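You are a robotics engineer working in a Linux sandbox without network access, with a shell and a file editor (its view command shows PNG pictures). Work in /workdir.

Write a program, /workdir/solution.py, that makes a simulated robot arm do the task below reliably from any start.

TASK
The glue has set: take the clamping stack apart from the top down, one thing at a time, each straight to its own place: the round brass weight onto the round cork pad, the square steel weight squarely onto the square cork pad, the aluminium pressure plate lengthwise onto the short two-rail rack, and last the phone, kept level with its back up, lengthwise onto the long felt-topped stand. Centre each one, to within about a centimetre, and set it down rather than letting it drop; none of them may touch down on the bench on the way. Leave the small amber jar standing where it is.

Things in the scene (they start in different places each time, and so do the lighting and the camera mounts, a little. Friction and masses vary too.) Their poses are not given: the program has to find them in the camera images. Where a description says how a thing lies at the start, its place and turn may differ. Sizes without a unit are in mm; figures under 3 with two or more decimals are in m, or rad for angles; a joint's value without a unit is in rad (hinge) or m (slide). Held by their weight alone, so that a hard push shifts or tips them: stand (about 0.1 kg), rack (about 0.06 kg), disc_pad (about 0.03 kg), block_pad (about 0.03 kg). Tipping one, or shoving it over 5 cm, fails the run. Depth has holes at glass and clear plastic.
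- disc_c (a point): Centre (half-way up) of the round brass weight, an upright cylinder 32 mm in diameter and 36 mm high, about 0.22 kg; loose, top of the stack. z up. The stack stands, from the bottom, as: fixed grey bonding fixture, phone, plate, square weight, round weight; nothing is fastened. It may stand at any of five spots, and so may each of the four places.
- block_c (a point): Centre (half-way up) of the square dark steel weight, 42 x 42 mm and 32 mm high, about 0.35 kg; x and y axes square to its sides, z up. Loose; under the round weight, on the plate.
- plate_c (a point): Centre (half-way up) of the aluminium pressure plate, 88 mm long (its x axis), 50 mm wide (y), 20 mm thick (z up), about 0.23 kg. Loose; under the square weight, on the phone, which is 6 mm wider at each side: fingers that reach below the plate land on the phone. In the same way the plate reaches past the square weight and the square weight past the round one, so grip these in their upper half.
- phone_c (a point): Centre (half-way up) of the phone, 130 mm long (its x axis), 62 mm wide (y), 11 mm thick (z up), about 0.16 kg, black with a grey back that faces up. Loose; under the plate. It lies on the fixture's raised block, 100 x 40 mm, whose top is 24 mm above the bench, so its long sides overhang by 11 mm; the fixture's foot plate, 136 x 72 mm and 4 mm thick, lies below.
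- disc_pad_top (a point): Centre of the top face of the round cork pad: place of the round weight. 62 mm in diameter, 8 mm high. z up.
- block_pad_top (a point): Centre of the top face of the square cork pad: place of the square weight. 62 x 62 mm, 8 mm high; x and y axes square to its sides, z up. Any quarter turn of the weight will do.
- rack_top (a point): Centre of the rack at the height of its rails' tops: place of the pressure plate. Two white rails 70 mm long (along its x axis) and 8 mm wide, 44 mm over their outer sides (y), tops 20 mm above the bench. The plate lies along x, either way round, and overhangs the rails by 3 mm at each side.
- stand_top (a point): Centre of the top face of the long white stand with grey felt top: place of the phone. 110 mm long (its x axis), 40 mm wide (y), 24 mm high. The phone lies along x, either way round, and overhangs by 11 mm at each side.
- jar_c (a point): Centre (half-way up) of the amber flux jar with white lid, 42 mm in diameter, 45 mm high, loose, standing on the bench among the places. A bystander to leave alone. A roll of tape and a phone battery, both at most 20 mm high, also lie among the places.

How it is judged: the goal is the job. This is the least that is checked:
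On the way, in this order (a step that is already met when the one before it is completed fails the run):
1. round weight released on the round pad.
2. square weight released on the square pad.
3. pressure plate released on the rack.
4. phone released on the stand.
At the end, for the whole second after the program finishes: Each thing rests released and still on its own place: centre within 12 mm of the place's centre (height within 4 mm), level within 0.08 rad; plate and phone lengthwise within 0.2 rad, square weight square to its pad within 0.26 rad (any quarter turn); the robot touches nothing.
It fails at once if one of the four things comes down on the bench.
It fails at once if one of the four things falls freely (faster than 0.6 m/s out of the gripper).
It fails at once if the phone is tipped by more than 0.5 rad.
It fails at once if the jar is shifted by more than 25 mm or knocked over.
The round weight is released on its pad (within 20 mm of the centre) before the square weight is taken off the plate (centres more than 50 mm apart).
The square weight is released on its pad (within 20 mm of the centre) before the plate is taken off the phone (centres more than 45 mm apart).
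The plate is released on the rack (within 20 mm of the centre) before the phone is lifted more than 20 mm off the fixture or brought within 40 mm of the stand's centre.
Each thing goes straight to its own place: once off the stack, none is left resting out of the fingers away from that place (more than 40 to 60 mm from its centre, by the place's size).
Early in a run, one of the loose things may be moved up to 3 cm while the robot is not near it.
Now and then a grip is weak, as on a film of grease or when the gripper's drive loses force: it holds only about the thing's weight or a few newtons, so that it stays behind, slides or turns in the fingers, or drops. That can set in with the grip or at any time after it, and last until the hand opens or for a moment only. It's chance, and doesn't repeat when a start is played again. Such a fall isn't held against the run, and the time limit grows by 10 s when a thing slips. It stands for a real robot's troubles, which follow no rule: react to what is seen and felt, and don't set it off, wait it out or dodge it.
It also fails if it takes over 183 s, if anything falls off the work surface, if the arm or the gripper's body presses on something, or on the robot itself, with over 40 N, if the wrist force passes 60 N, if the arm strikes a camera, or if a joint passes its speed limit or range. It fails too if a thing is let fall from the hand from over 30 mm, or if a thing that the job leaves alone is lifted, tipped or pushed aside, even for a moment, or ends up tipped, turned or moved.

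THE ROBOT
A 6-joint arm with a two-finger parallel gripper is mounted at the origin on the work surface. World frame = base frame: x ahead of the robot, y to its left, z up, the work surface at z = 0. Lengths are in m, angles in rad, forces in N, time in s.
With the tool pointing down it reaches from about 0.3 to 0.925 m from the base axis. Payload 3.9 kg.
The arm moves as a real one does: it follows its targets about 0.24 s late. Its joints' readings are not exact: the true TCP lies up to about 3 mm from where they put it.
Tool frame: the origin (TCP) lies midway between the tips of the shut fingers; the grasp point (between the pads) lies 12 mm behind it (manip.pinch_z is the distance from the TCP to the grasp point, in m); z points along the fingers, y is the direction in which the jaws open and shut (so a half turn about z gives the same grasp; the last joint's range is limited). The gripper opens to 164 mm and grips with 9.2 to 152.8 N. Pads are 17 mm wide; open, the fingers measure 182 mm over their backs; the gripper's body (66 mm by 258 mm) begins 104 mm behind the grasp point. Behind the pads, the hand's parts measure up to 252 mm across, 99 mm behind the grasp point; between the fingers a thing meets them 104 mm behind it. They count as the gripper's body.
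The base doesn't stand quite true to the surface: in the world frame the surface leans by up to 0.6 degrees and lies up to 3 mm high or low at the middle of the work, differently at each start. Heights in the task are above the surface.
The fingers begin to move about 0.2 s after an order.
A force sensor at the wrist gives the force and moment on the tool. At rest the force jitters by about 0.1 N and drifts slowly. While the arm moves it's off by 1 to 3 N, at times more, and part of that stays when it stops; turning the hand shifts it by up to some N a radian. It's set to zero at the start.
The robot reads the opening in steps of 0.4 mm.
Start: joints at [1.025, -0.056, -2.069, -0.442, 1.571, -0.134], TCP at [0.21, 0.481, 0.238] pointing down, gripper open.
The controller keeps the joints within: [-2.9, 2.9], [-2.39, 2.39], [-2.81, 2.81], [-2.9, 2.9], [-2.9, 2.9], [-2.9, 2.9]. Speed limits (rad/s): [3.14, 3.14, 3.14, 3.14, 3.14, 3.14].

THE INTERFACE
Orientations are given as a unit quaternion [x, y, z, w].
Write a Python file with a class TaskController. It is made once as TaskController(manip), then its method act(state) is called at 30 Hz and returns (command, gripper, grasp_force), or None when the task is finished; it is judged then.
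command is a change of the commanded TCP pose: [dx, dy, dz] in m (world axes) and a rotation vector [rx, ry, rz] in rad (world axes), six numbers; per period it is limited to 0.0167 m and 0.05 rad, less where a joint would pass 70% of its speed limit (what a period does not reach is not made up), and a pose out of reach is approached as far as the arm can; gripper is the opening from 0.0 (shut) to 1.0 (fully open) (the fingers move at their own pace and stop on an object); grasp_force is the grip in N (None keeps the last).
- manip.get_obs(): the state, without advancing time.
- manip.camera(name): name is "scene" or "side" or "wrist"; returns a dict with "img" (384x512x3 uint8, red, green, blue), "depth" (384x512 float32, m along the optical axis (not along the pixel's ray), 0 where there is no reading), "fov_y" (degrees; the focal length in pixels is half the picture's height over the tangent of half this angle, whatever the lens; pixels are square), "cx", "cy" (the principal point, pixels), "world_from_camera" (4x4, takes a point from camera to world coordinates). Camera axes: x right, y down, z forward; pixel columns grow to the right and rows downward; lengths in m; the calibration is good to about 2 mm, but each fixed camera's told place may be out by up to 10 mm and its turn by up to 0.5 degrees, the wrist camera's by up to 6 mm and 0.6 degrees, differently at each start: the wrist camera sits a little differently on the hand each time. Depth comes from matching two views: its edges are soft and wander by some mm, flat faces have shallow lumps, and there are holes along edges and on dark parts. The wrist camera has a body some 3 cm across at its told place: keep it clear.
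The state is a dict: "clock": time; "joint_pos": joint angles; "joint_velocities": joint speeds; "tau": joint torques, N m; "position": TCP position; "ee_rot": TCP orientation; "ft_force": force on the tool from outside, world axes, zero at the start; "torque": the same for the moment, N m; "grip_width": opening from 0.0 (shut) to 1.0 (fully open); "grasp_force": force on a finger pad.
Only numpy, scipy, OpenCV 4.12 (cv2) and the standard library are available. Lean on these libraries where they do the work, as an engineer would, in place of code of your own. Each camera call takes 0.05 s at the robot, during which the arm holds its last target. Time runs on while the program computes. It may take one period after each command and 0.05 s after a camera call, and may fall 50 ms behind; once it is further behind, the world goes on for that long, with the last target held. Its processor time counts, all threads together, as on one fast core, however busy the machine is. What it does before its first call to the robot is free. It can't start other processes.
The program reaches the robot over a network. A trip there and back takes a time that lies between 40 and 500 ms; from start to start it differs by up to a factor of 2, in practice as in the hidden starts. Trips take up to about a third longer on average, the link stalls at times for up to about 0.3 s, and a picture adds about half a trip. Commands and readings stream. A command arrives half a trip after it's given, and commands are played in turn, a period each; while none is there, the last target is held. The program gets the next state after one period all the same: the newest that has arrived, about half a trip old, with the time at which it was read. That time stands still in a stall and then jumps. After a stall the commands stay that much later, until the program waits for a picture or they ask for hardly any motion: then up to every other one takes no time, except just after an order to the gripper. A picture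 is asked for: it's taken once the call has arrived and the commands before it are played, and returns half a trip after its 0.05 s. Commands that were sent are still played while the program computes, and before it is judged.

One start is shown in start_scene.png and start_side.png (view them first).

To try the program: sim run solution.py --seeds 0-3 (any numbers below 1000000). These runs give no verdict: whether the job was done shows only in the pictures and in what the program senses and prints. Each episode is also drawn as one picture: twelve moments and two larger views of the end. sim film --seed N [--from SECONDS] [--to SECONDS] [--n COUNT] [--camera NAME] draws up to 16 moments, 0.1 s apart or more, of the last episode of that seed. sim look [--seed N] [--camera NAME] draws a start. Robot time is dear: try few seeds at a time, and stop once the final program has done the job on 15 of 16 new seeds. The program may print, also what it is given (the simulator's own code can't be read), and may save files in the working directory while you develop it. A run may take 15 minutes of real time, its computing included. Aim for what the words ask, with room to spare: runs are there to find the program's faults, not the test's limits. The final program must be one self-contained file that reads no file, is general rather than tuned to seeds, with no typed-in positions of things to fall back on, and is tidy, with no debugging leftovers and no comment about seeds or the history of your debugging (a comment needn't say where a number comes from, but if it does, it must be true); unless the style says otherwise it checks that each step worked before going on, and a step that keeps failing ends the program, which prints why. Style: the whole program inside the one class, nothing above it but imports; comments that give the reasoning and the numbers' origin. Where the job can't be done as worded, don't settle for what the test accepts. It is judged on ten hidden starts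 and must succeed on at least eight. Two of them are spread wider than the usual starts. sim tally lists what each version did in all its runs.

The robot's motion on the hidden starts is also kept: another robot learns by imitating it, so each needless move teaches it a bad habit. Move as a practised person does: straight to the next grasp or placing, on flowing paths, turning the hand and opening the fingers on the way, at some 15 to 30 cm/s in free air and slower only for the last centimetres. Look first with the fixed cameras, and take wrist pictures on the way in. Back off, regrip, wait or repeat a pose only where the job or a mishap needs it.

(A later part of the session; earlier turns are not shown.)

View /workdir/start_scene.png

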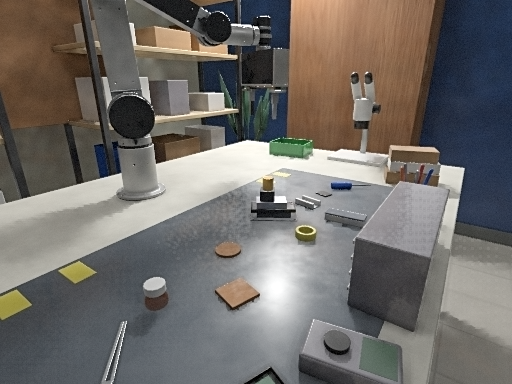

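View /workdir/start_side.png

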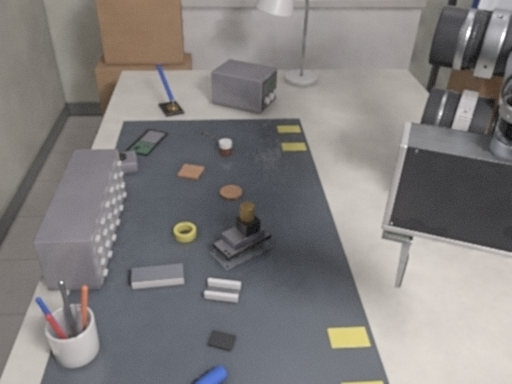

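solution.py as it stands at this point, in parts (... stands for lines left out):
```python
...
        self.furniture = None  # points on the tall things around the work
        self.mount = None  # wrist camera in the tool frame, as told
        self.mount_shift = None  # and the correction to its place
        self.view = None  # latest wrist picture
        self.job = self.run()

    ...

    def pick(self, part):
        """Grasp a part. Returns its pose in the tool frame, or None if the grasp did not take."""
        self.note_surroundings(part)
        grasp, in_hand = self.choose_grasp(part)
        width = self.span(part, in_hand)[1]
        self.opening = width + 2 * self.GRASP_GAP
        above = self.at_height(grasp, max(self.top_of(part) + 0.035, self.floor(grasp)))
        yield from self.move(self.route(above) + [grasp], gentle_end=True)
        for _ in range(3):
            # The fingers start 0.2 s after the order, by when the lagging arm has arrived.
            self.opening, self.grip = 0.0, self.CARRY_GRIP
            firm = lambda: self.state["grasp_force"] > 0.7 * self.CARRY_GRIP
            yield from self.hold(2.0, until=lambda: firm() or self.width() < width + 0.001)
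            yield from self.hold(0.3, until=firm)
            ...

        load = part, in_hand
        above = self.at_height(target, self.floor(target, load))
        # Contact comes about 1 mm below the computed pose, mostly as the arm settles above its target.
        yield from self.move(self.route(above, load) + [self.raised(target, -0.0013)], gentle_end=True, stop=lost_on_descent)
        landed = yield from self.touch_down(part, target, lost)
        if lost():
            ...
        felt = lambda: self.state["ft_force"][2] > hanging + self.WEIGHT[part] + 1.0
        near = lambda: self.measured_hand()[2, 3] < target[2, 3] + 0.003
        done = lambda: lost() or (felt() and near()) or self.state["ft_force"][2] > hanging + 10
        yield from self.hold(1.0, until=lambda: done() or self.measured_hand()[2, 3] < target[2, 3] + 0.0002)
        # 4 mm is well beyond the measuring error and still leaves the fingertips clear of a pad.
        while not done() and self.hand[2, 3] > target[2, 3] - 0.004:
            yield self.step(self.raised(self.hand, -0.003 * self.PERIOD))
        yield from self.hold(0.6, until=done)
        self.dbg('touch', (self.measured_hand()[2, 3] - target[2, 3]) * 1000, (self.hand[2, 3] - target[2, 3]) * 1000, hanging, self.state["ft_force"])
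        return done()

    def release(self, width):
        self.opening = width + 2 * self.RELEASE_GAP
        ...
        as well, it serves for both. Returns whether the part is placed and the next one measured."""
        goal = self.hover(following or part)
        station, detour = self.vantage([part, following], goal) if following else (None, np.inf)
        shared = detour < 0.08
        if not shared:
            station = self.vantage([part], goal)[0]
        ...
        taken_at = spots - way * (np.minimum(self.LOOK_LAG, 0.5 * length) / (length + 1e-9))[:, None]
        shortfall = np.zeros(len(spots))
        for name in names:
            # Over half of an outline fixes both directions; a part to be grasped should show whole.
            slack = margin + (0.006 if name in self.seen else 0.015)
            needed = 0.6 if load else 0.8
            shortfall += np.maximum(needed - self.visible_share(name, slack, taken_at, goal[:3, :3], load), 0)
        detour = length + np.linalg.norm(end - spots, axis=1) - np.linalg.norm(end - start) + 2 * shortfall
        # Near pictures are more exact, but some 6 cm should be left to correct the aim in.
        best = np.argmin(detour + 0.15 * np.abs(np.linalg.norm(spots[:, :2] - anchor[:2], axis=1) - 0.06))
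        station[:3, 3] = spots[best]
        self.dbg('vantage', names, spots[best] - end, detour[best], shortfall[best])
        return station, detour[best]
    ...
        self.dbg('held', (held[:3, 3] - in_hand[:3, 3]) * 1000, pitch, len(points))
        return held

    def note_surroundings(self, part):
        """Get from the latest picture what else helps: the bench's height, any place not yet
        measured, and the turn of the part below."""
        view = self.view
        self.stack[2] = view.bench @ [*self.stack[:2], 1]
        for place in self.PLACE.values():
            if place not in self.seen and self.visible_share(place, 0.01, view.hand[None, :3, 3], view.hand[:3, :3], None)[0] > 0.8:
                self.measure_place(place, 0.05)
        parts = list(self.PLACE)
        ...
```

```bash
cd /workdir; python3 - <<'E'
s=open('solution.py').read()
def rep(a,b):
    global s
    assert s.count(a)==1,(s.count(a),a)
    s=s.replace(a,b)
rep("shared = detour < 0.08","shared = detour < 0.05")
rep("needed = 0.6 if load else 0.8","needed = 0.6 if load or name in self.seen else 0.8")
rep("a part to be grasped should show whole.","a first sight of a part should show more.")
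rep('''        best = np.argmin(detour + 0.15 * np.abs(np.linalg.norm(spots[:, :2] - anchor[:2], axis=1) - 0.06))
''','''        course = (end - start)[:2] / (np.linalg.norm((end - start)[:2]) + 1e-3)
        aside = np.abs(way[:, 0] * course[1] - way[:, 1] * course[0])
        best = np.argmin(detour + 0.15 * aside + 0.12 * np.abs(np.linalg.norm(spots[:, :2] - anchor[:2], axis=1) - 0.06))
''')
rep("        self.note_surroundings(part)\n","        self.stack[2] = self.view.bench @ [*self.stack[:2], 1]\n")
rep('''        for _ in range(3):
            # The fingers start 0.2 s after the order, by when the lagging arm has arrived.
            self.opening, self.grip = 0.0, self.CARRY_GRIP
''','''        for attempt in range(3):
            # The fingers start 0.2 s after the order, by when the lagging arm has arrived.
            self.opening, self.grip = 0.0, self.CARRY_GRIP
            yield from self.hold(self.PERIOD)
            if attempt == 0:
                self.look_ahead(part)
''')
i=s.index("    def note_surroundings");j=s.index("        for place in self.PLACE.values():\n            if place not in self.seen")
s=s[:i]+'''    def look_ahead(self, part):
        """Use the wait for the fingers to get more from the latest picture: the places not yet
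        measured and the part below, so that the hand can later turn the right way at once."""
        view = self.view
'''+s[j:]
rep('''        # Contact comes about 1 mm below the computed pose, mostly as the arm settles above its target.
''','')
rep("self.raised(target, -0.0013)","self.raised(target, -self.overtravel)")
rep("        self.view = None","        self.overtravel = 0.0013  # how far below the computed pose a landing aims; the arm settles a little high\n        self.view = None")
rep("target[2, 3] - 0.004:","target[2, 3] - 0.0055:")
rep("# 4 mm is well beyond the measuring error and still leaves the fingertips clear of a pad.","# 5.5 mm is about twice the largest height error met, yet leaves the fingertips clear of a pad.")
rep('''        return done()
''','''        if done() and not lost():
            self.overtravel = np.clip(target[2, 3] - self.measured_hand()[2, 3] + 0.001, 0.0013, 0.0028)
        return done()
''')
rep("self.measured_hand()[2, 3] < target[2, 3] + 0.0002)","self.measured_hand()[2, 3] < self.hand[2, 3] + 0.0015)")
open('solution.py','w').write(s)
E
sed -n 1,420p solution.py
```

```bash
cd /workdir; sed -n 420,900p solution.py
```

```text
from collections import deque
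from itertools import product
from types import SimpleNamespace

import cv2
import numpy as np
from scipy.ndimage import maximum_filter
from scipy.spatial import KDTree
from scipy.spatial.transform import Rotation


class TaskController:
    """Takes the clamping stack apart and sets each part on its own place.

    The fixed cameras say roughly where everything is. Each grasp and each set-down is then aimed
    from one wrist picture taken on the way in, by matching the known outline of a top face to the
    depth image. Every part goes round the same loop: look at it; if it is not on its place, pick
    it up and set it there. The look after a set-down is thus the check of that step, and a part
    that slipped is simply fetched from where it lies.

    Poses are 4x4 matrices in the world frame, with the origin at a thing's centre. Units: m, rad,
    N, s. The job is a generator that yields one command per period.
    """

    # Sizes (x, y, z) from the task sheet.
    SIZE = {
        "round weight": (0.032, 0.032, 0.036),
        "square weight": (0.042, 0.042, 0.032),
        "plate": (0.088, 0.050, 0.020),
        "phone": (0.130, 0.062, 0.011),
        "round pad": (0.062, 0.062, 0.008),
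        "square pad": (0.062, 0.062, 0.008),
        "rack": (0.070, 0.044, 0.020),
        "stand": (0.110, 0.040, 0.024),
    }
    PLACE = {"round weight": "round pad", "square weight": "square pad", "plate": "rack", "phone": "stand"}
    # Height of each part's underside in the stack: the fixture's 24 mm plus the parts below.
    STACKED_AT = {"round weight": 0.087, "square weight": 0.055, "plate": 0.035, "phone": 0.024}
    WEIGHT = {"round weight": 2.2, "square weight": 3.4, "plate": 2.3, "phone": 1.6}
    # How far the fingertips reach past a part's centre. They stay 6 to 10 mm above the wider part
    # below; the phone overhangs its support, so there the middle of the pads meets its edge.
    BITE = {"round weight": 0.008, "square weight": 0.007, "plate": 0.004, "phone": 0.0115}
    RAIL_SPACING = 0.036  # between the rails' centre lines
    JAR_HEIGHT = 0.045
    # The fixed cameras search the bench in front of the robot, as far as the arm reaches.
    AREA_CENTRE, AREA_HALF, AREA_CELL = (0.56, 0.0), (0.34, 0.54), 0.004

    MAT_THICKNESS = 0.001  # top faces measure this much lower over the mat than their given heights

    PERIOD = 1 / 30
    FULL_OPENING = 0.164
    GRASP_GAP = 0.011  # at each side of a part: several times the error of a wrist measurement
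    RELEASE_GAP = 0.008
    CARRY_GRIP = 18.0  # five times the heaviest part's weight
    # Rigid contact builds up at about 45 N/mm (measured on the bench), too fast to answer over
    # the link. A light grip caps the force at touchdown: the pads slide on the part instead.
    LANDING_GRIP = 10.0
    NEAREST = 0.36  # from the base axis, for poses that are free to choose: the arm reaches in to about 0.3
    SPEED = 0.27
    ACCELERATION = 0.9
    TURN_RATE = 1.2  # the interface allows 1.5 rad/s
    LOOK_SPEED = 0.13  # a picture interrupts the commands, so the hand eases off before one
    LOOK_LAG = 0.04  # how far the arm, 0.24 s late, then still trails its target
    TRIES = 5

    def __init__(self, manip):
        self.manip = manip
        self.state = None
        self.forces = deque(maxlen=15)  # recent upward forces on the tool
        self.hand = None  # commanded TCP pose
        self.speed = 0.0  # commanded speed at the end of the last move
        self.opening = self.FULL_OPENING
        self.grip = self.CARRY_GRIP
        self.pose = {}  # latest estimate of each part and place
        self.seen = set()  # what the wrist camera has measured so far
        self.stack = None  # position of the stack's foot on the bench
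        self.stack_height = 0.0
        self.furniture = None  # points on the tall things around the work
        self.mount = None  # wrist camera in the tool frame, as told
        self.mount_shift = None  # and the correction to its place
        self.overtravel = 0.0013  # how far below the computed pose a landing aims; the arm settles a little high
        self.view = None  # latest wrist picture
        self.job = self.run()

    def act(self, state):
        self.state = state
        self.forces.append(state["ft_force"][2])
        try:
            command = next(self.job, None)
        except RuntimeError as reason:
            print(f"Giving up: {reason}")
            return None
        if command is None:
            return None
        return command, self.opening / self.FULL_OPENING, self.grip

    # ------------------------------------------------------------------ the job

    def run(self):
        self.hand = self.measured_hand()
        self.calibrate()
        self.survey()
        parts = list(self.PLACE)
        sighted = False
        for part, following in zip(parts, parts[1:] + [None]):
            if not sighted:
                yield from self.locate(part)
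            for _ in range(self.TRIES):
                in_hand = yield from self.pick(part)
                if in_hand is not None and (yield from self.deliver(part, in_hand)):
                    placed, sighted = yield from self.inspect(part, following)
                    if placed:
                        break
                sighted = False
                yield from self.search(part)
                if self.is_placed(part):
                    break
                print(f"The {part} is not on the {self.PLACE[part]} yet.")
            else:
                raise RuntimeError(f"the {part} is not on its place after {self.TRIES} tries")
            self.stack_height = self.STACKED_AT[part]
        print("All four parts are on their places.")

    def locate(self, part):
        """Head for a part on the stack and measure it on the way in."""
        yield from self.look(self.vantage([part], self.hover(part))[0], ready_for=part)
        if not self.measure(part):
            yield from self.search(part)

    def pick(self, part):
        """Grasp a part. Returns its pose in the tool frame, or None if the grasp did not take."""
        self.stack[2] = self.view.bench @ [*self.stack[:2], 1]
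        grasp, in_hand = self.choose_grasp(part)
        width = self.span(part, in_hand)[1]
        self.opening = width + 2 * self.GRASP_GAP
        above = self.at_height(grasp, max(self.top_of(part) + 0.035, self.floor(grasp)))
        yield from self.move(self.route(above) + [grasp], gentle_end=True)
        for attempt in range(3):
            # The fingers start 0.2 s after the order, by when the lagging arm has arrived.
            self.opening, self.grip = 0.0, self.CARRY_GRIP
            yield from self.hold(self.PERIOD)
            if attempt == 0:
                self.look_ahead(part)
            firm = lambda: self.state["grasp_force"] > 0.7 * self.CARRY_GRIP
            yield from self.hold(2.0, until=lambda: firm() or self.width() < width + 0.001)
            yield from self.hold(0.3, until=firm)
            fits = abs(self.width() - width) < 0.005
            if fits and firm():
                self.stack_height = self.STACKED_AT[part]
                self.catch_up()
                return np.linalg.inv(self.hand) @ grasp @ in_hand
            print(f"No firm grip on the {part}: {self.width() * 1000:.0f} mm, {self.state['grasp_force']:.0f} N.")
            yield from self.release(max(width, self.width()))
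            if not fits:
                break
        return None

    def deliver(self, part, in_hand):
        """Carry the held part to its place and set it down. Returns whether that was done."""
        place, width = self.PLACE[part], self.width()
        lost = lambda: self.width() < width - 0.006
        target = self.choose_landing(part, in_hand, self.hand, self.furniture)[0]
        # The first lift is straight up until the fingers would be off a part that stays behind.
        for margin, lift in ((0.0, self.SIZE[part][2] / 2 + self.BITE[part] + 0.025), (0.03, 0.0), (0.06, 0.0)):
            load = part, in_hand
            station = self.vantage([place], self.at_height(target, self.floor(target, load)), load, margin)[0]
            yield from self.look(station, load, lift, stop=lost)
            if lost():
                return (yield from self.note_loss(part, in_hand))
            in_hand = self.measure_held(part, in_hand)
            found = self.measure_place(place, 0.05 + margin)
            obstacles = self.obstacles(part, self.view.hand @ in_hand)
            target = self.choose_landing(part, in_hand, self.hand, obstacles)[0]
            if found:
                break
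        else:
            raise RuntimeError(f"cannot find the {place}")

        def lost_on_descent():
            if self.hand[2, 3] < target[2, 3] + 0.012:
                self.grip = self.LANDING_GRIP
            return lost()

        load = part, in_hand
        above = self.at_height(target, self.floor(target, load))
        yield from self.move(self.route(above, load) + [self.raised(target, -self.overtravel)], gentle_end=True, stop=lost_on_descent)
        landed = yield from self.touch_down(part, target, lost)
        if lost():
            return (yield from self.note_loss(part, in_hand))
        if not landed:
            print(f"No touchdown felt with the {part}; it is at most a few mm above the {place}.")
        self.pose[part] = target @ in_hand
        yield from self.release(width)
        return True

    def touch_down(self, part, target, lost):
        """Wait for the place to take the part's weight, creeping lower if it does not."""
        # The sensor is noisy in motion, so the load still hanging is a median of recent readings.
        hanging = np.median(self.forces)
        felt = lambda: self.state["ft_force"][2] > hanging + self.WEIGHT[part] + 1.0
        near = lambda: self.measured_hand()[2, 3] < target[2, 3] + 0.003
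        done = lambda: lost() or (felt() and near()) or self.state["ft_force"][2] > hanging + 10
        yield from self.hold(1.0, until=lambda: done() or self.measured_hand()[2, 3] < self.hand[2, 3] + 0.0015)
        # 5.5 mm is about twice the largest height error met, yet leaves the fingertips clear of a pad.
        while not done() and self.hand[2, 3] > target[2, 3] - 0.0055:
            yield self.step(self.raised(self.hand, -0.003 * self.PERIOD))
        yield from self.hold(0.6, until=done)
        self.dbg('touch', (self.measured_hand()[2, 3] - target[2, 3]) * 1000, (self.hand[2, 3] - target[2, 3]) * 1000, hanging, self.state["ft_force"])
        if done() and not lost():
            self.overtravel = np.clip(target[2, 3] - self.measured_hand()[2, 3] + 0.001, 0.0013, 0.0028)
        return done()

    def release(self, width):
        self.opening = width + 2 * self.RELEASE_GAP
        is_open = lambda: self.width() > width + 0.001
        yield from self.hold(2.5, until=is_open)
        if not is_open():
            raise RuntimeError("the gripper does not open")

    def note_loss(self, part, in_hand):
        """The part has left the fingers: remember where, and that it may still be on the stack."""
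        print(f"The {part} slipped out of the fingers.")
        self.pose[part] = self.measured_hand() @ in_hand
        self.stack_height = self.STACKED_AT[part] + self.SIZE[part][2]
        self.opening = self.span(part, in_hand)[1] + 2 * self.GRASP_GAP
        yield from self.hold(self.PERIOD)
        return False

    def inspect(self, part, following):
        """Leave a part just set down and check it in passing. If one picture can show the next part
        as well, it serves for both. Returns whether the part is placed and the next one measured."""
        goal = self.hover(following or part)
        station, detour = self.vantage([part, following], goal) if following else (None, np.inf)
        shared = detour < 0.05
        if not shared:
            station = self.vantage([part], goal)[0]
        lift = self.top_of(part) + 0.04 - self.hand[2, 3]
        yield from self.look(station, lift=lift, ready_for=following, end_speed=self.LOOK_SPEED if following else 0.0)
        if self.PLACE[part].endswith("pad"):  # the other two places are hidden under their parts
            self.measure(self.PLACE[part], 0.015)
        placed = self.measure(part, 0.015) and self.is_placed(part)
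        return placed, placed and shared and self.measure(following)

    def search(self, part):
        """Look for a part that is not where it was expected: from above where it was last known,
        then from higher up, then over the whole area."""
        last = self.pose[part][:3, 3].copy()
        views = [(last[:2], 0.12), (last[:2], 0.24)]
        views += [(np.add(self.AREA_CENTRE, offset), 0.24) for offset in ((-0.1, -0.25), (0.12, -0.25), (0.12, 0.25), (-0.1, 0.25))]
        for xy, height in views:
            for _ in range(2):
                # The middle of what the camera sees past the gripper lies some 4 cm ahead of the TCP.
                station = self.hand_down((*xy, 0), np.arctan2(xy[1], xy[0])) @ self.frame((-0.04, 0, 0))
                station[:2, 3] *= max(self.NEAREST / np.hypot(*station[:2, 3]), 1)
                station[2, 3] = max(self.stack[2] + height, self.floor(station) + 0.02)
                lift = 0.04 * (self.hand[2, 3] < self.floor(self.hand))
                yield from self.look(station, lift=lift, ready_for=part, end_speed=0.0)
                if not self.find(part, last):
                    break
                # A distant view is not exact enough to bring the fingertips close to the bench.
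                if np.linalg.norm(self.pose[part][:2, 3] - self.view.hand[:2, 3]) < 0.11:
                    return
                xy, height = self.pose[part][:2, 3], 0.12
        raise RuntimeError(f"cannot find the {part}")

    def is_placed(self, part):
        """Whether a part lies on its place, with some room left in the task's tolerances."""
        offset = np.linalg.inv(self.resting_pose(part)) @ self.pose[part]
        symmetry = self.symmetry(part)
        twist = (self.yaw(offset) + symmetry / 2) % symmetry - symmetry / 2
        return (np.hypot(*offset[:2, 3]) < 0.0085 and abs(offset[2, 3]) < 0.004 and offset[2, 2] > np.cos(0.07)
                and (part == "round weight" or abs(twist) < (0.19 if part == "square weight" else 0.14)))

    # ------------------------------------------------------------------ planning

    def resting_pose(self, part):
        place = self.PLACE[part]
        return self.pose[place] @ self.frame((0, 0, (self.SIZE[place][2] + self.SIZE[part][2]) / 2))

    def hover(self, part):
        """Hand pose a little above a part, pointing down and turned ready to grasp it."""
        centre = self.pose[part][:3, 3]
        yaw = np.arctan2(centre[1], centre[0])  # the last joint's mid-range
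        if part != "round weight":
            yaw = self.near_angle(self.yaw(self.pose[part]), yaw, self.symmetry(part))
        hover = self.hand_down(centre, yaw)
        return self.at_height(hover, max(self.top_of(part) + 0.035, self.floor(hover)))

    def choose_grasp(self, part):
        """The grasp that needs the least turning of the hand and is clear of things both here and
        at the place, as the hand's pose and the part's pose in it. A small lean about the jaw axis
        keeps the wide gripper body off tall neighbours; a large one each way rights a fallen part."""
        size, pose, options = np.array(self.SIZE[part]), self.pose[part], []
        turns = np.arange(0, 2 * np.pi, min(self.symmetry(part), np.pi / 2))
        leans, ends = [0.0, 0.25, -0.25], [(0.0, pose)]
        if pose[2, 2] < 0.9:
            leans += [sign * lean for lean in np.radians([30, 45, 60]) for sign in (1, -1)]
            ends.append((1.0, pose @ self.frame(pitch=np.pi)))  # a weight or the plate has two like faces
        elif part == "round weight":
            turns = turns + self.yaw(self.hand) - self.yaw(pose)
        bench = self.view.bench @ [*pose[:2, 3], 1]
        for (reluctance, pose), turn, lean in product(ends, turns, leans):
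            attitude = self.frame(yaw=turn, pitch=lean, roll=np.pi)
            grasp = pose @ attitude
            if grasp[2, 2] > -0.45 or abs(grasp[2, 1]) > 0.6:
                continue
            width = self.span(part, attitude.T)[1]
            grasps = [grasp]
            if 0.04 < abs(grasp[2, 1]) < 0.25:
                # Level jaws reach lower beside a slightly tilted part, and square it as they close.
                grasps.append(grasp @ self.frame(roll=np.arctan(-grasp[2, 1] / grasp[2, 2])))
            for grasp, shallow in product(grasps, (0.0, 0.007)):
                # The lowest corner of the open fingertips stays 3 mm above the bench.
                drop = np.abs(grasp[2, :2]) @ (0.0085, width / 2 + self.GRASP_GAP + 0.009)
                bite = min(self.BITE[part] - shallow, (pose[2, 3] - drop - bench - 0.003) / -grasp[2, 2])
                option, in_hand = grasp @ self.frame((0, 0, bite)), self.frame((0, 0, -bite)) @ attitude.T
                cost = (reluctance + 150 * (self.BITE[part] - bite) + 100 * (width - size[1])
                        + 3000 * max(0.007 - size[2] / 2 - bite, 0))  # under 7 mm of pad is a poor hold
                options.append((cost + self.awkwardness(option, self.hand), (option, in_hand)))
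        obstacles = self.obstacles(part, self.pose[part])
        extra = lambda option: (self.collision(option[0], self.span(part, option[1])[1], self.GRASP_GAP, obstacles)
                                + self.choose_landing(part, option[1], option[0], self.furniture)[1])
        best, cost = self.cheapest(options, extra)
        self.dbg('grasp', best[0], best[0][:3, 2], cost, self.collision(best[0], self.span(part, best[1])[1], self.GRASP_GAP, obstacles))
        return best

    def choose_landing(self, part, in_hand, start, obstacles):
        """The handiest of the equivalent hand poses that rest the part on its place, and its cost."""
        rest, from_part = self.resting_pose(part), np.linalg.inv(in_hand)
        turns = np.arange(0, 2 * np.pi, self.symmetry(part))
        if part == "round weight":
            turns = turns + self.yaw(start) - self.yaw(rest @ from_part)
        hands = [rest @ self.frame(yaw=turn) @ from_part for turn in turns]
        return self.cheapest([(self.awkwardness(hand, start), hand) for hand in hands],
                             lambda hand: self.collision(hand, self.span(part, in_hand)[1], self.RELEASE_GAP, obstacles))

    @staticmethod
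    def cheapest(options, extra):
        """The best of (cost, choice) options with a further cost that is worked out only as needed."""
        best, lowest = None, np.inf
        for cost, choice in sorted(options, key=lambda option: option[0]):
            if cost >= lowest:
                break
            cost += extra(choice)
            if cost < lowest:
                best, lowest = choice, cost
        return best, lowest

    def awkwardness(self, hand, start):
        """Cost in rad: the turn from `start`, the lean, and the last joint's way from mid-range."""
        radial = np.arctan2(hand[1, 3], hand[0, 3])
        twist = abs(self.near_angle(self.yaw(hand), radial, 2 * np.pi) - radial)
        lean = np.arccos(np.clip(-hand[2, 2], -1, 1))
        cost = self.turn_between(start, hand) + 2 * lean + 0.7 * twist + 10 * max(twist - 2.0, 0)
        return cost + (self.strain(hand) if lean > 0.1 else 0.0)

    @staticmethod
    def strain(hand):
        """Cost of a leaning pose that folds the arm into itself, brings it low or overstretches it.
        Lengths fitted to the joint readings: the fourth joint lies 0.305 m up the tool and 0.223 m
        inward of that, in a plane 0.07 m aside of the base axis, and at most 0.779 m from the
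        shoulder, which is 0.274 m high."""
        wrist = hand[:3, 3] - 0.305 * hand[:3, 2]
        distance = max(np.hypot(*wrist[:2]), 0.071)
        bearing = np.arctan2(wrist[1], wrist[0]) - np.arcsin(0.07 / distance)
        outward = np.arctan2(hand[:2, 2] @ [np.cos(bearing), np.sin(bearing)], -hand[2, 2])
        radius, height = np.sqrt(distance ** 2 - 0.07 ** 2) - 0.223 * np.cos(outward), wrist[2] - 0.223 * np.sin(outward)
        return (60 * max(0.2 + 0.13 * max(outward, 0) - radius, 0) + 40 * max(0.17 - height, 0)
                + 150 * max(np.hypot(radius, height - 0.274) - 0.72, 0))

    def collision(self, hand, width, gap, points):
        """Cost of the points that lie in the open fingers, the gripper's body or the wrist."""
        x, y, z = ((points - hand[:3, 3]) @ hand[:3, :3]).T
        x, y, jaw = np.abs(x), np.abs(y), width / 2
        fingers = (x < 0.011) & (y > jaw + 0.006) & (y < jaw + gap + 0.012) & (z < 0.001) & (z > -0.11)
        # Sizes from the task sheet with 10 mm to spare; the wrist's box takes in the camera.
        body = (x < 0.043) & (y < 0.139) & (z < -0.101)
        wrist = (x < 0.11) & (y < 0.07) & (z < -0.19)
        # A few points may be noise. The fingers' box has little margin, so points in it count more.
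        return 6 * np.log1p(max(np.count_nonzero(fingers) - 3, 0)) + 2 * np.log1p(max(np.count_nonzero(body | wrist) - 2, 0))

    def floor(self, hand, load=None):
        """Lowest TCP height for travelling at this pose: above the jar, the tallest thing on the
        bench, and above what is left of the stack when near it."""
        near_stack = np.linalg.norm(hand[:2, 3] - self.stack[:2]) < 0.085
        height = max(self.JAR_HEIGHT + 0.02, (self.stack_height + 0.015) * near_stack)
        height += 0.1 * (1 + hand[2, 2])  # a leaning hand's body hangs lower
        if load:
            part = hand @ load[1]
            height += max(hand[2, 3] - part[2, 3] + self.span(load[0], part)[2] / 2, 0.0)
        return self.stack[2] + height

    def route(self, goal, load=None, lift=0.0):
        """Poses that lead to `goal`: an optional straight lift, then a line, bent over the stack if need be."""
        route = [goal]
        if lift > 0:
            route.insert(0, self.at_height(self.hand, max(self.hand[2, 3] + lift, self.floor(self.hand, load))))
        line = np.linspace((route[0] if lift > 0 else self.hand)[:3, 3], goal[:3, 3], 30)
        poses = np.repeat(goal[None], len(line), axis=0)
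        poses[:, :3, 3] = line
        floors = np.array([self.floor(pose, load) for pose in poses])
        low = np.flatnonzero((floors > line[:, 2] + 0.004) & (np.linalg.norm(line[:, :2] - self.stack[:2], axis=1) < 0.085))
        if len(low):
            ends = [i for i in sorted({low[0], low[-1]}) if 0 < i < len(line) - 1 and floors[i] > min(floors[i - 1], floors[i + 1]) + 0.001]
            route[-1:-1] = [self.at_height(poses[i], floors[i]) for i in ends]
        return route

    def vantage(self, names, goal, load=None, margin=0.0):
        """Where on the way to `goal` to take a picture that shows the named top faces past the
        gripper and its load. Returns that hand pose and the detour it costs."""
        start = self.at_height(self.hand, max(self.hand[2, 3], self.floor(self.hand, load)))[:3, 3]
        end, anchor = goal[:3, 3], self.pose[names[-1]][:3, 3]
        station = goal.copy()
        station[:2, 3] = self.stack[:2]
        over_stack = self.floor(station, load)
        steps = np.arange(-0.12, 0.121, 0.015)
        spots = np.stack(np.meshgrid(anchor[0] + steps, anchor[1] + steps, end[2] + np.arange(0, 0.08, 0.015) + margin), -1).reshape(-1, 3)
        spots = spots[(spots[:, 2] >= over_stack) | (np.linalg.norm(spots[:, :2] - self.stack[:2], axis=1) > 0.085)]
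        spots = spots[np.hypot(spots[:, 0], spots[:, 1]) > min(self.NEAREST, np.hypot(*end[:2]) - 0.01)]
        way = spots - start
```

```text
        way = spots - start
        length = np.linalg.norm(way, axis=1)
        taken_at = spots - way * (np.minimum(self.LOOK_LAG, 0.5 * length) / (length + 1e-9))[:, None]
        shortfall = np.zeros(len(spots))
        for name in names:
            # Over half of an outline fixes both directions; a first sight of a part should show more.
            slack = margin + (0.006 if name in self.seen else 0.015)
            needed = 0.6 if load or name in self.seen else 0.8
            shortfall += np.maximum(needed - self.visible_share(name, slack, taken_at, goal[:3, :3], load), 0)
        detour = length + np.linalg.norm(end - spots, axis=1) - np.linalg.norm(end - start) + 2 * shortfall
        # Near pictures are more exact, but some 6 cm should be left to correct the aim in.
        course = (end - start)[:2] / (np.linalg.norm((end - start)[:2]) + 1e-3)
        aside = np.abs(way[:, 0] * course[1] - way[:, 1] * course[0])
        best = np.argmin(detour + 0.15 * aside + 0.12 * np.abs(np.linalg.norm(spots[:, :2] - anchor[:2], axis=1) - 0.06))
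        station[:3, 3] = spots[best]
        self.dbg('vantage', names, spots[best] - end, detour[best], shortfall[best])
        return station, detour[best]

    def visible_share(self, name, slack, positions, rotation, load):
        """Share of a top face's outline that the wrist camera sees from each of many TCP positions."""
        angles = np.linspace(0, 2 * np.pi, 20, endpoint=False)
        ring = np.c_[np.cos(angles), np.sin(angles)]
        if not name.startswith("round"):
            ring /= np.abs(ring).max(axis=1, keepdims=True)
        size = np.array(self.SIZE[name])
        outline = self.apply(self.pose[name], np.c_[ring * (size[:2] / 2 + slack), np.full(len(ring), size[2] / 2)])
        eye = self.mount[:3, 3] + self.mount_shift
        rays = (outline @ rotation)[None] - (positions @ rotation)[:, None] - eye
        u, v, w = np.moveaxis(rays @ self.mount[:3, :3], -1, 0)
        visible = (np.abs(u) < 0.64 * w) & (np.abs(v) < 0.49 * w)  # the lens's field, less a border

        def crossing(z):
            scale = (z - eye[2]) / rays[..., 2]
            return eye[0] + scale * rays[..., 0], np.abs(eye[1] + scale * rays[..., 1])

        visible &= crossing(-0.116)[0] > 0.031
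        jaw = (self.span(*load)[1] if load else min(self.opening, 0.084)) / 2
        x, y = crossing(0.0)
        visible &= (x > 0.012) | (y < jaw - 0.004) | (y > jaw + 0.025)
        if load:
            centre, extent = load[1][:3, 3], self.span(*load) / 2
            for z in (centre[2] - extent[2], centre[2] + extent[2]):
                x, y = crossing(z)
                visible &= (x > centre[0] + extent[0] + 0.004) | (y > extent[1] + 0.004)
        return visible.mean(axis=1)

    # ------------------------------------------------------------------ motion

    def look(self, station, load=None, lift=0.0, stop=None, ready_for=None, end_speed=LOOK_SPEED):
        """Travel to `station` and take a wrist picture without waiting for the arm to settle.
        Once they are clear of things, the fingers open for the part named in `ready_for`."""
        for command in self.move(self.route(station, load, lift), end_speed, stop=stop):
            if ready_for and self.hand[2, 3] > self.stack[2] + self.JAR_HEIGHT + 0.01:
                self.opening = self.SIZE[ready_for][1] + 2 * self.GRASP_GAP
            yield command
        if not (stop and stop()):
            self.wrist_picture()

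    def move(self, route, end_speed=0.0, gentle_end=False, stop=None):
        """Follow straight legs through the poses of `route`, with rounded corners and limited
        acceleration. The hand turns to the last pose's attitude, but not while low in a lift or descent."""
        start = self.hand
        corners = [start[:3, 3]] + [pose[:3, 3] for pose in route]
        legs = np.diff(corners, axis=0)
        lengths = np.linalg.norm(legs, axis=1) + 1e-9
        vertical = np.linalg.norm(legs[:, :2], axis=1) < 1e-6
        # A corner may use half of each leg, or nearly all of a first or last leg in free air.
        shares = np.full(len(legs), 0.5)
        shares[[0, -1]] = np.where(vertical[[0, -1]], 0.5, 0.9)
        cuts = legs * np.minimum(shares, 0.07 / lengths)[:, None]
        knots, blend = [corners[0]], np.linspace(0, 1, 20)[:, None]
        for i in range(1, len(legs)):
            knots.extend(corners[i] - (1 - blend) ** 2 * cuts[i - 1] + blend ** 2 * cuts[i])
        knots = np.array(knots + [corners[-1]])
        reached = np.r_[0, np.cumsum(np.linalg.norm(np.diff(knots, axis=0), axis=1) + 1e-9)]
        s = np.linspace(0, reached[-1], 200)
        points = np.stack([np.interp(s, reached, knots[:, k]) for k in range(3)], axis=1)

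        turn = Rotation.from_matrix(route[-1][:3, :3] @ start[:3, :3].T).as_rotvec()
        first = 0.6 * lengths[0] if vertical[0] and legs[0, 2] > 0 and len(legs) > 1 else 0.0
        last = s[-1] - (0.55 * lengths[-1] if vertical[-1] and len(legs) > 1 else 0.0)
        phase = np.clip((s - first) / (last - first), 0, 1)
        turned = phase * phase * (3 - 2 * phase)

        # Turning counts as distance, so that one speed limit covers both.
        path = np.c_[points, turned * np.linalg.norm(turn) * self.SPEED / self.TURN_RATE]
        ds = np.linalg.norm(np.diff(path, axis=0), axis=1) + 1e-9
        heading = np.diff(path, axis=0) / ds[:, None]
        bend = np.linalg.norm(np.diff(heading, axis=0), axis=1) / ds[1:]
        bend = np.convolve(bend, np.ones(7) / 7, "same")
        speed = np.r_[self.speed, np.minimum(self.SPEED, np.sqrt(1.5 * self.ACCELERATION / (bend + 1e-9))), end_speed]
        if gentle_end:
            speed = np.minimum(speed, 0.025 + 4.0 * (s[-1] - s))
        for i in range(len(ds)):
            speed[i + 1] = min(speed[i + 1], np.sqrt(speed[i] ** 2 + 2 * self.ACCELERATION * ds[i]))
        for i in reversed(range(len(ds))):
            speed[i] = min(speed[i], np.sqrt(speed[i + 1] ** 2 + 2 * self.ACCELERATION * ds[i]))
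        times = np.r_[0, np.cumsum(2 * ds / (speed[1:] + speed[:-1] + 1e-9))]
        if max(start[2, 2], route[-1][2, 2]) > -0.9:
            times /= 0.65  # a strongly leaning hand swings the joints much faster

        self.speed = 0.0
        for t in np.linspace(0, times[-1], int(np.ceil(times[-1] / self.PERIOD)) + 1)[1:]:
            if stop and stop():
                return
            pose = self.frame([np.interp(t, times, points[:, k]) for k in range(3)])
            pose[:3, :3] = Rotation.from_rotvec(np.interp(t, times, turned) * turn).as_matrix() @ start[:3, :3]
            yield self.step(pose)
        self.speed = end_speed

    def step(self, pose):
        command = np.r_[pose[:3, 3] - self.hand[:3, 3], Rotation.from_matrix(pose[:3, :3] @ self.hand[:3, :3].T).as_rotvec()]
        self.hand = pose
        return command

    def hold(self, seconds, until=lambda: False):
        self.speed = 0.0
        for _ in range(round(seconds / self.PERIOD)):
            if until():
                return
            yield np.zeros(6)

    def catch_up(self):
        """With the arm at rest, adopt its pose if the controller has cut a command short."""
        measured = self.measured_hand()
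        if np.linalg.norm(measured[:3, 3] - self.hand[:3, 3]) > 0.004 or self.turn_between(measured, self.hand) > 0.03:
            self.dbg('CATCH UP', measured, self.hand)
            self.hand = measured

    def measured_hand(self):
        hand = self.frame(self.state["position"])
        hand[:3, :3] = Rotation.from_quat(self.state["ee_rot"]).as_matrix()
        return hand

    def width(self):
        return self.state["grip_width"] * self.FULL_OPENING

    # ------------------------------------------------------------------ fixed cameras

    def survey(self):
        """Find the stack, the four places and the tall furniture with the two fixed cameras."""
        views = [self.picture(self.manip.camera(name)) for name in ("side", "scene")]
        top = next(iter(self.PLACE))
        self.stack_height = self.STACKED_AT[top] + self.SIZE[top][2]
        self.stack = np.r_[self.best_spot(top, self.score_map(views, top, self.stack_height), [])[1][:2, 3], 0.0]
        for part, height in self.STACKED_AT.items():
            centre = self.stack + [0, 0, height + self.SIZE[part][2] / 2]
            self.pose[part] = self.frame(centre, np.arctan2(centre[1], centre[0]))

        points = np.vstack([np.c_[view.points[:, :2], view.heights] for view in views])
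        points = points[(points[:, 2] > 0.06) & (points[:, 2] < 0.2)
                        & (np.abs(points[:, :2] - self.AREA_CENTRE) < np.add(self.AREA_HALF, 0.05)).all(axis=1)
                        & (np.linalg.norm(points[:, :2] - self.stack[:2], axis=1) > 0.08)]
        # Stray points between a near and a far surface come singly; real ones crowd a 2 cm cube.
        _, cube, counts = np.unique(np.floor(points / 0.02) @ [1e4, 1e2, 1], return_inverse=True, return_counts=True)
        self.furniture = points[counts[cube] >= 5]

        maps = {place: self.score_map(views, place, self.SIZE[place][2]) for place in self.PLACE.values()}
        # Either cork outline fits either pad fairly well, so both ways of naming them are compared.
        taken, pads, namings = [self.stack[:2]], ["round pad", "square pad"], []
        for _ in pads:
            taken.append(self.best_spot("round pad", maps["round pad"], taken)[1][:2, 3])
        for spots in (taken[1:], taken[:0:-1]):
            namings.append([self.best_spot(pad, maps[pad], [], spot) for pad, spot in zip(pads, spots)])
        self.dbg('naming', [round(1e4 * (naming[0][0] + naming[1][0])) for naming in namings])
        for pad, (_, pose) in zip(pads, max(namings, key=lambda naming: naming[0][0] + naming[1][0])):
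            self.pose[pad] = pose
        for place in ("stand", "rack"):
            self.pose[place] = self.best_spot(place, maps[place], taken)[1]
            taken.append(self.pose[place][:2, 3])

    def score_map(self, views, name, height):
        """How well a top face at `height` fits, by camera, angle and position over the whole area."""
        size = self.SIZE[name]
        if name == "rack":
            size = (size[0], size[1] + 0.008)  # seen from aside, its rails' flanks widen them
        angles = np.arange(0, self.symmetry(name), np.pi / 16)[:1 if name.startswith("round") else None]
        scores = []
        for view in views:
            above, colour = self.sample(view, self.on_bench(view, self.AREA_CENTRE, height), self.AREA_HALF, self.AREA_CELL)
            scores.append(self.match(*self.coarse_evidence(name, above, colour), name, size, self.AREA_CELL, angles))
        return np.array(scores), angles

    def best_spot(self, name, score_map, taken, near=None):
        """Score and pose of the best match away from the `taken` spots, or else close to `near`."""
        scores, angles = score_map
        xy = self.grid(scores.shape[2:], self.AREA_CELL)[..., :2] + self.AREA_CENTRE
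        if near is None:
            # The cameras disagree by up to 2 cm, so each may put its peak anywhere that near.
            total = maximum_filter(scores.max(axis=1).clip(0), (1, 7, 7)).sum(axis=0)
            for spot in taken:
                total[np.linalg.norm(xy - spot, axis=-1) < 0.085] = 0
            if taken and len(self.furniture):
                total[KDTree(self.furniture[:, :2]).query(xy, distance_upper_bound=0.05)[0] < 0.05] = 0
            near = xy[np.unravel_index(np.argmax(total), total.shape)]
            self.dbg(name, total.max() / np.prod(self.SIZE[name][:2]), (t2 := total * (np.linalg.norm(xy - near, axis=-1) > 0.07)).max() / np.prod(self.SIZE[name][:2]), *xy[np.unravel_index(np.argmax(t2), t2.shape)])
            if total.max() < 0.1 * np.prod(self.SIZE[name][:2]):
                raise RuntimeError(f"the fixed cameras do not show the {name}")
        close = np.linalg.norm(xy - near, axis=-1) < 0.025
        scores = scores[:, :, close]
        angle = np.argmax(scores.max(axis=2).sum(axis=0))
        cell = np.argmax(scores[:, angle].max(axis=0))
        return scores.max(axis=(1, 2)).clip(0).sum(), self.frame((*xy[close][cell], self.SIZE[name][2] / 2), angles[angle])

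    @staticmethod
    def coarse_evidence(name, above, colour):
        """Cells that do and do not look like the named top face to a fixed camera. Its depth has
        lumps of about 4 mm, so colour has to help; cells hidden by something higher count for neither."""
        red, green, blue = np.moveaxis(colour.astype(np.float32), -1, 0)
        light = red + green + blue + 1
        warmth, redness = (red - blue) / light, (red - green) / (np.abs(red - blue) + 1)
        if name == "round weight":
            # The top of the stack stands alone: nothing near it is higher.
            overtopped = maximum_filter(above > 0.02, 9)
            return (warmth > 0.1) & (redness < 0.62) & ~(np.abs(above) > 0.015) & ~overtopped, above < -0.04
        if name.endswith("pad"):
            on = (warmth > 0.08) & (redness > 0.4) & (np.abs(above) < 0.012)
        elif name == "rack":
            mat = cv2.medianBlur((light / 3.1).astype(np.uint8), 61)
            on = (np.abs(warmth) < 0.07) & (light / 3.1 > 1.2 * mat) & (above > -0.013) & (above < 0.008)
        else:
            on = (np.abs(warmth) < 0.07) & (np.abs(above) < 0.008)
        return on, ~on & (above < 0.012)

    # ------------------------------------------------------------------ wrist camera

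    def wrist_picture(self):
        shot = self.manip.camera("wrist")
        hand = shot["world_from_camera"] @ np.linalg.inv(self.mount)
        self.view = self.picture(shot, hand[:3, :3] @ self.mount_shift)
        self.view.hand = hand

    def calibrate(self):
        """Find the error in the wrist camera's told place from where it sees the gripper itself."""
        shot = self.manip.camera("wrist")
        self.mount = np.linalg.inv(self.hand) @ shot["world_from_camera"]
        points = self.apply(self.mount, self.unproject(shot))
        x, y, z = np.moveaxis(points, -1, 0)
        valid = shot["depth"] > 0
        fingers = [valid & (side * y > 0) & (np.abs(y) < self.width() / 2 + 0.02) & (np.abs(x) < 0.025)
                   & (z > -0.045) & (z < 0.015) for side in (1, -1)]
        pads = [finger & (z > -0.04) & (z < -0.012) for finger in fingers]
        shift_y = -np.mean([np.percentile(y[pads[0]], 20), np.percentile(y[pads[1]], 80)])
        shift_x = 0.0082 - np.percentile(x[pads[0] | pads[1]], 85)
        # The body's light rim meets its dark side 131.7 mm behind the TCP (found by touching the
        # bench). The fingertips, which the soft depth shows some 7 mm short, guard against a false rim.
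        middle = slice(200, 312)
        level = np.nanmedian(np.where(valid, z, np.nan)[230:330, middle], axis=1)
        fall = np.diff(shot["img"][230:330, middle].mean(axis=(1, 2)))
        row = np.argmin(np.where(np.abs(level[:-1] + 0.1317) < 0.012, fall, np.inf))
< truncated 14 characters > = -0.1317 - np.nanmean(level[row:row + 2])
        by_tips = -0.007 - np.percentile(z[fingers[0] | fingers[1]], 90)
        self.mount_shift = np.array([shift_x, shift_y, by_rim if abs(by_rim - by_tips) < 0.005 else by_tips])
        self.dbg('calib', self.mount_shift * 1000, by_rim * 1000, by_tips * 1000)

    def measure(self, name, reach=0.05):
        """Update the pose of a level thing near where it is expected. Returns whether it was found."""
        fit = self.fit_level(name, self.pose[name], reach)
        if fit.good:
            self.pose[name] = fit.pose
            self.seen.add(name)
        return fit.good

    def fit_level(self, name, guess, reach):
        size = self.SIZE[name]
        supports = [0.0] if name not in self.PLACE else [self.STACKED_AT[name], self.SIZE[self.PLACE[name]][2]]
        support = min(supports, key=lambda height: abs(guess[2, 3] - self.stack[2] - size[2] / 2 - height))
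        face = self.on_bench(self.view, guess[:2, 3], support + size[2], self.yaw(guess))
        return self.fit(name, size, face, reach, self.symmetry(name) / 2)

    def measure_place(self, place, reach):
        """Measure a place. From afar the two cork pads can be taken for each other, so a pad seen
        for the first time is tried against both outlines."""
        if place.endswith("pad") and not {"round pad", "square pad"} & self.seen:
            other = "square pad" if place == "round pad" else "round pad"
            own, rival = (self.fit_level(name, self.pose[place], reach) for name in (place, other))
            if rival.good and rival.score > own.score + 1e-4:
                self.pose[place], self.pose[other] = self.pose[other], rival.pose
                self.seen.add(other)
                return False
        return self.measure(place, reach)

    def measure_held(self, part, in_hand):
        """The held part's pose in the tool frame; unchanged if its top face hardly shows. Between
        the pads it can only have slid, or turned about the jaw axis."""
        size, hand = self.SIZE[part], self.view.hand
        face = in_hand @ self.frame((0, 0, size[2] / 2))
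        points = self.apply(np.linalg.inv(hand), self.view.points)
        width = self.span(part, in_hand)[1]
        length = size[0] + size[1] - width
        points = points[(np.abs(points[:, 1]) < width / 2 - 0.004) & (points[:, 2] > -0.07)][:, ::2] - face[::2, 3]
        points = points[np.linalg.norm(points, axis=1) < length / 2 + 0.015]
        # The top face is the line, seen along the jaw axis, that the most points lie on.
        angles = np.arctan2(face[0, 2], face[2, 2]) + np.arange(-0.6, 0.61, 0.04)
        normals = np.c_[np.sin(angles), np.cos(angles)]
        levels = np.arange(-0.025, 0.012, 0.0005)
        votes = np.array([np.convolve(np.histogram(points @ normal, levels)[0], np.ones(3), "same") for normal in normals])
        angle, level = np.unravel_index(np.argmax(votes), votes.shape)
        points = points[np.abs(points @ normals[angle] - levels[level] - 0.00025) < 0.0012]
        if len(points) < 120:
            return in_hand
        along = np.linalg.svd(points - points.mean(axis=0), full_matrices=False)[2][0]
        pitch = self.near_angle(np.arctan2(-along[1], along[0]), angles[15], np.pi) - angles[15]
        if abs(pitch) * length / 2 < 0.0015:  # within the depth's lumps
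            pitch = 0.0
        face[:3, :3] = self.frame(pitch=pitch)[:3, :3] @ face[:3, :3]
        face[:3, 3] += face[:3, 2] * np.median(points @ face[::2, 2])
        fit = self.fit(part, size, hand @ face, 0.02, 0.0)
        held = face @ self.frame((0, 0, -size[2] / 2))
        # Only one end shows, which is good to 2 or 3 mm: less than that is no sign of a slide.
        if fit.good and np.linalg.norm(fit.pose[:3, 3] - (hand @ held)[:3, 3]) > 0.003:
            held = np.linalg.inv(hand) @ fit.pose
        held[1, 3] = 0.0
        self.dbg('held', (held[:3, 3] - in_hand[:3, 3]) * 1000, pitch, len(points))
        return held

    def look_ahead(self, part):
        """Use the wait for the fingers to get more from the latest picture: the places not yet
        measured and the part below, so that the hand can later turn the right way at once."""
        view = self.view
        for place in self.PLACE.values():
            if place not in self.seen and self.visible_share(place, 0.01, view.hand[None, :3, 3], view.hand[:3, :3], None)[0] > 0.8:
                self.measure_place(place, 0.05)
        parts = list(self.PLACE)
        for below in parts[parts.index(part) + 1:][:1]:
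            if below not in self.seen:
                self.measure(below, 0.04)

    def obstacles(self, part, pose):
        """The furniture and what stands up in the latest picture, apart from the hand and this part."""
        points = self.view.points[self.view.heights > 0.0035]
        own = (np.abs(self.apply(np.linalg.inv(pose), points)) < np.array(self.SIZE[part]) / 2 + 0.008).all(axis=1)
        x, _, z = self.apply(np.linalg.inv(self.view.hand), points).T
        return np.vstack([points[~own & ((z > 0.015) | (np.abs(x) > 0.05))], self.furniture])

    def find(self, part, last):
        """Look for a part anywhere in the latest picture, flat, tilted or on its side, by trying
        its outlines on each raised patch that faces up. `last` is where it was last known."""
        view, size = self.view, self.SIZE[part]
        depth = cv2.medianBlur(view.shot["depth"], 5)
        points = self.apply(view.camera, self.unproject(dict(view.shot, depth=cv2.GaussianBlur(depth, (5, 5), 1.2))))
        normals = np.cross(*np.gradient(points, axis=(0, 1)))
        upward = np.abs(normals[..., 2]) > 0.75 * np.linalg.norm(normals, axis=-1)
        heights = points[..., 2] - points[..., :2] @ view.bench[:2] - view.bench[2]
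        raised = (heights > min(size) - 0.005) & (heights < 0.13) & (self.apply(np.linalg.inv(view.hand), points)[..., 2] > 0.005)
        mask = cv2.erode((upward & raised & (depth > 0)).astype(np.uint8), np.ones((3, 3)))
        count, labels, stats, _ = cv2.connectedComponentsWithStats(mask, connectivity=4)
        mat = np.median(view.shot["img"][np.abs(heights) < 0.002])

        # Outlines of the upward face: as the part stands, and on its side. A lying
        # cylinder shows a strip as wide as its chord at the fit's 4 mm tolerance.
        side = (size[2], 0.021, size[0]) if part == "round weight" else (size[2], size[0], size[1])
        outlines = [(part, size)] + [("side", side)] * (part != "phone")
        best = None
        for label in np.flatnonzero(stats[1:, cv2.CC_STAT_AREA] > 120) + 1:
            patch = points[labels == label]
            red, green, blue = np.median(view.shot["img"][labels == label], axis=0)
            brass = red - blue > 0.09 * (red + green + blue)
            # Only the round weight is brass, and the jar's white lid must not pass for the dark one.
            if brass != (part == "round weight") or (part == "square weight" and green > 1.3 * mat):
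                continue
            centre = patch.mean(axis=0)
            if np.linalg.norm(patch - centre, axis=1).max() > 0.8 * np.hypot(*size[:2]) or any(
                    self.is_on_top(centre, other) for other in self.pose if other != part):
                continue
            slope = np.linalg.lstsq(patch[:, :2] - centre[:2], patch[:, 2] - centre[2], rcond=None)[0]
            for name, outline in outlines:
                rolled = name != part and part == "round weight"
                if rolled or np.hypot(*(slope - view.bench[:2])) < 0.06:
                    height = np.percentile(heights[labels == label], 85 if rolled else 50)
                    face = self.on_bench(view, centre[:2], height)
                else:
                    face = self.frame(centre, pitch=-np.arctan(slope[0]), roll=np.arcsin(slope[1] / np.sqrt(1 + slope @ slope)))
                fit = self.fit(name, outline, face, 0.3 * size[0], np.pi / 2)
                sunk = self.stack[2] + np.abs(fit.pose[2, :3]) @ outline / 2 - fit.pose[2, 3]
                if not fit.good or fit.agreement <= (best.agreement if best else 0.4) or sunk > 0.006:
                    continue
                if name != part:
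                    # Its two ends look alike; the top has most likely toppled away from where it fell.
                    away = np.sign(fit.pose[:3, 0] @ (fit.pose[:3, 3] - last) + 1e-9)
                    fit.pose = fit.pose @ self.frame(pitch=away * np.pi / 2) @ self.frame(yaw=np.pi / 2)
                best = fit
        if best:
            self.pose[part] = best.pose
            self.dbg('found', part, best.pose, best.pose[2, 2])
        return best is not None

    def is_on_top(self, point, name):
        """Whether a point lies on the top face of a known thing."""
        size = np.array(self.SIZE[name])
        offset = self.apply(np.linalg.inv(self.pose[name]), point) - (0, 0, size[2] / 2)
        return (np.abs(offset) < (*(size[:2] / 2 + 0.005), 0.004)).all()

    def fit(self, name, size, face, reach, swing):
        """Place an outline on the points of the latest picture that lie in the plane of `face`,
        within `reach` and `swing` of it: first on a coarse grid, then on a fine one."""
        tolerance = 0.007 if name == "rack" else 0.004  # blur lowers the narrow rails
        swing = 0.0 if name.startswith("round") else swing
        for cell, reach, swing, pitch in ((0.003, reach, swing, 0.09), (0.001, 0.006, min(swing, 0.1), 0.025)):
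            half = np.hypot(*size[:2]) / 2 + 0.01 + reach
            above = self.sample(self.view, face, (half, half), cell)[0]
            on, off = np.abs(above) < tolerance, above < -tolerance
            angles = np.arange(-round(swing / pitch), round(swing / pitch) + 1) * pitch
            score = self.match(on, off, name, size, cell, angles)
            # Holes along the edges leave a plateau of equal scores: take its middle. Its width
            # tells how well the visible part of the outline fixes the pose.
            peak = np.unravel_index(np.argmax(score), score.shape)
            offsets = self.grid(score.shape[1:], cell)[..., :2]
            weight = np.exp((score - score.max()) / 2e-5) * (np.linalg.norm(offsets - offsets[peak[1:]], axis=-1) < 0.03)
            weight /= weight.sum()
            shift = np.tensordot(weight.sum(axis=0), offsets, 2)
            if cell > 0.002:
                spread = np.sqrt((weight.sum(axis=0) * ((offsets - shift) ** 2).sum(axis=-1)).sum())
            angle = weight.sum(axis=(1, 2)) @ angles if cell < 0.002 else angles[peak[0]]
            face = face @ self.frame((*shift, 0), angle)
        distance = self.outline_distance(name, size, self.grid(on.shape, cell)[..., :2] - shift, angle)
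        inside, ring = distance < -0.0015, (distance > 0.003) & (distance < 0.009)
        hits = on[inside].mean()
        misses = (np.count_nonzero(off & inside) + np.count_nonzero(on & ring)) / np.count_nonzero(inside)
        good = hits > 0.15 and misses < 0.2 * hits and spread < 0.005
        self.dbg('fit', name, good, np.round([hits, misses, spread * 1000, np.median(above[on & inside]) * 1000], 2), face)
        return SimpleNamespace(pose=face @ self.frame((0, 0, -size[2] / 2)), good=good,
                               score=score.max(), agreement=hits - 3 * misses)

    # ------------------------------------------------------------------ image tools

    def picture(self, shot, shift=0.0):
        """A camera's picture with its pose, a thinned point cloud and the bench plane it sees."""
        camera = shot["world_from_camera"].copy()
        camera[:3, 3] += shift
        # Readings at a jump in depth float between the two surfaces and are left out.
        depth = cv2.medianBlur(shot["depth"], 3)
        smooth = cv2.morphologyEx(depth, cv2.MORPH_GRADIENT, np.ones((3, 3))) < 0.04 * depth
        points = self.apply(camera, self.unproject(shot, 2)[(smooth & (shot["depth"] > 0))[::2, ::2]])
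        near = points[(np.abs(points[:, 2]) < 0.03) & (np.hypot(points[:, 0] - 0.55, points[:, 1]) < 0.5)][::3]
        terms, bench = np.c_[near[:, :2], np.ones(len(near))], np.array([0, 0, np.median(near[:, 2])])
        for band in (0.01, 0.005, 0.003):
            flat = np.abs(terms @ bench - near[:, 2]) < band
            bench = np.linalg.lstsq(terms[flat], near[flat, 2], rcond=None)[0]
        bench[2] -= self.MAT_THICKNESS
        return SimpleNamespace(shot=shot, camera=camera, bench=bench, points=points,
                               heights=points[:, 2] - points[:, :2] @ bench[:2] - bench[2])

    @staticmethod
    def focal_length(shot):
        return shot["depth"].shape[0] / 2 / np.tan(np.radians(shot["fov_y"]) / 2)

    def unproject(self, shot, stride=1):
        rows, columns = np.ogrid[:shot["depth"].shape[0]:stride, :shot["depth"].shape[1]:stride]
        depth, focal = shot["depth"][::stride, ::stride], self.focal_length(shot)
        return np.dstack([(columns - shot["cx"]) / focal * depth, (rows - shot["cy"]) / focal * depth, depth])

    def on_bench(self, view, xy, height, yaw=0.0):
        """A frame parallel to the bench as this view sees it, `height` above it."""
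        tilt = self.frame((*xy, view.bench @ [*xy, 1] + height), pitch=-view.bench[0], roll=view.bench[1])
        return tilt @ self.frame(yaw=yaw)

    def sample(self, view, face, half, cell):
        """For each cell of a grid in the plane of `face`: how far above the plane the camera's ray
        through it ends (NaN if unknown), and the colour there."""
        shot = view.shot
        shape = [2 * round(extent / cell) + 1 for extent in half]
        cells = self.apply(np.linalg.inv(view.camera) @ face, self.grid(shape, cell)).astype(np.float32)
        pixels = (cells[..., :2] / cells[..., 2:] * self.focal_length(shot) + [shot["cx"], shot["cy"]]).astype(np.float32)
        depth = cv2.remap(shot["depth"], pixels, None, cv2.INTER_NEAREST)
        above = (view.camera[:3, 3] - face[:3, 3]) @ face[:3, 2] * (1 - depth / cells[..., 2])
        return np.where(depth > 0, above, np.nan), cv2.remap(shot["img"], pixels, None, cv2.INTER_LINEAR)

    def match(self, on, off, name, size, cell, angles):
        """Score in m^2 of an outline at each angle and position: the area of `on` cells inside it,
        less that of `off` cells inside it and of `on` cells in a ring around it."""
        evidence = np.dstack([on, off]).astype(np.float32)
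        span = 2 * round((np.hypot(*size[:2]) / 2 + 0.01) / cell) + 1
        cells, scores = self.grid((span, span), cell)[..., :2], []
        for angle in angles:
            distance = self.outline_distance(name, size, cells, angle)
            inside = np.clip(0.5 - distance / cell, 0, 1)
            ring = (distance > 0.002) & (distance < 0.009)
            scores.append(cv2.matchTemplate(evidence, np.dstack([inside - ring, -inside]).astype(np.float32), cv2.TM_CCORR))
        return np.array(scores) * cell ** 2
```

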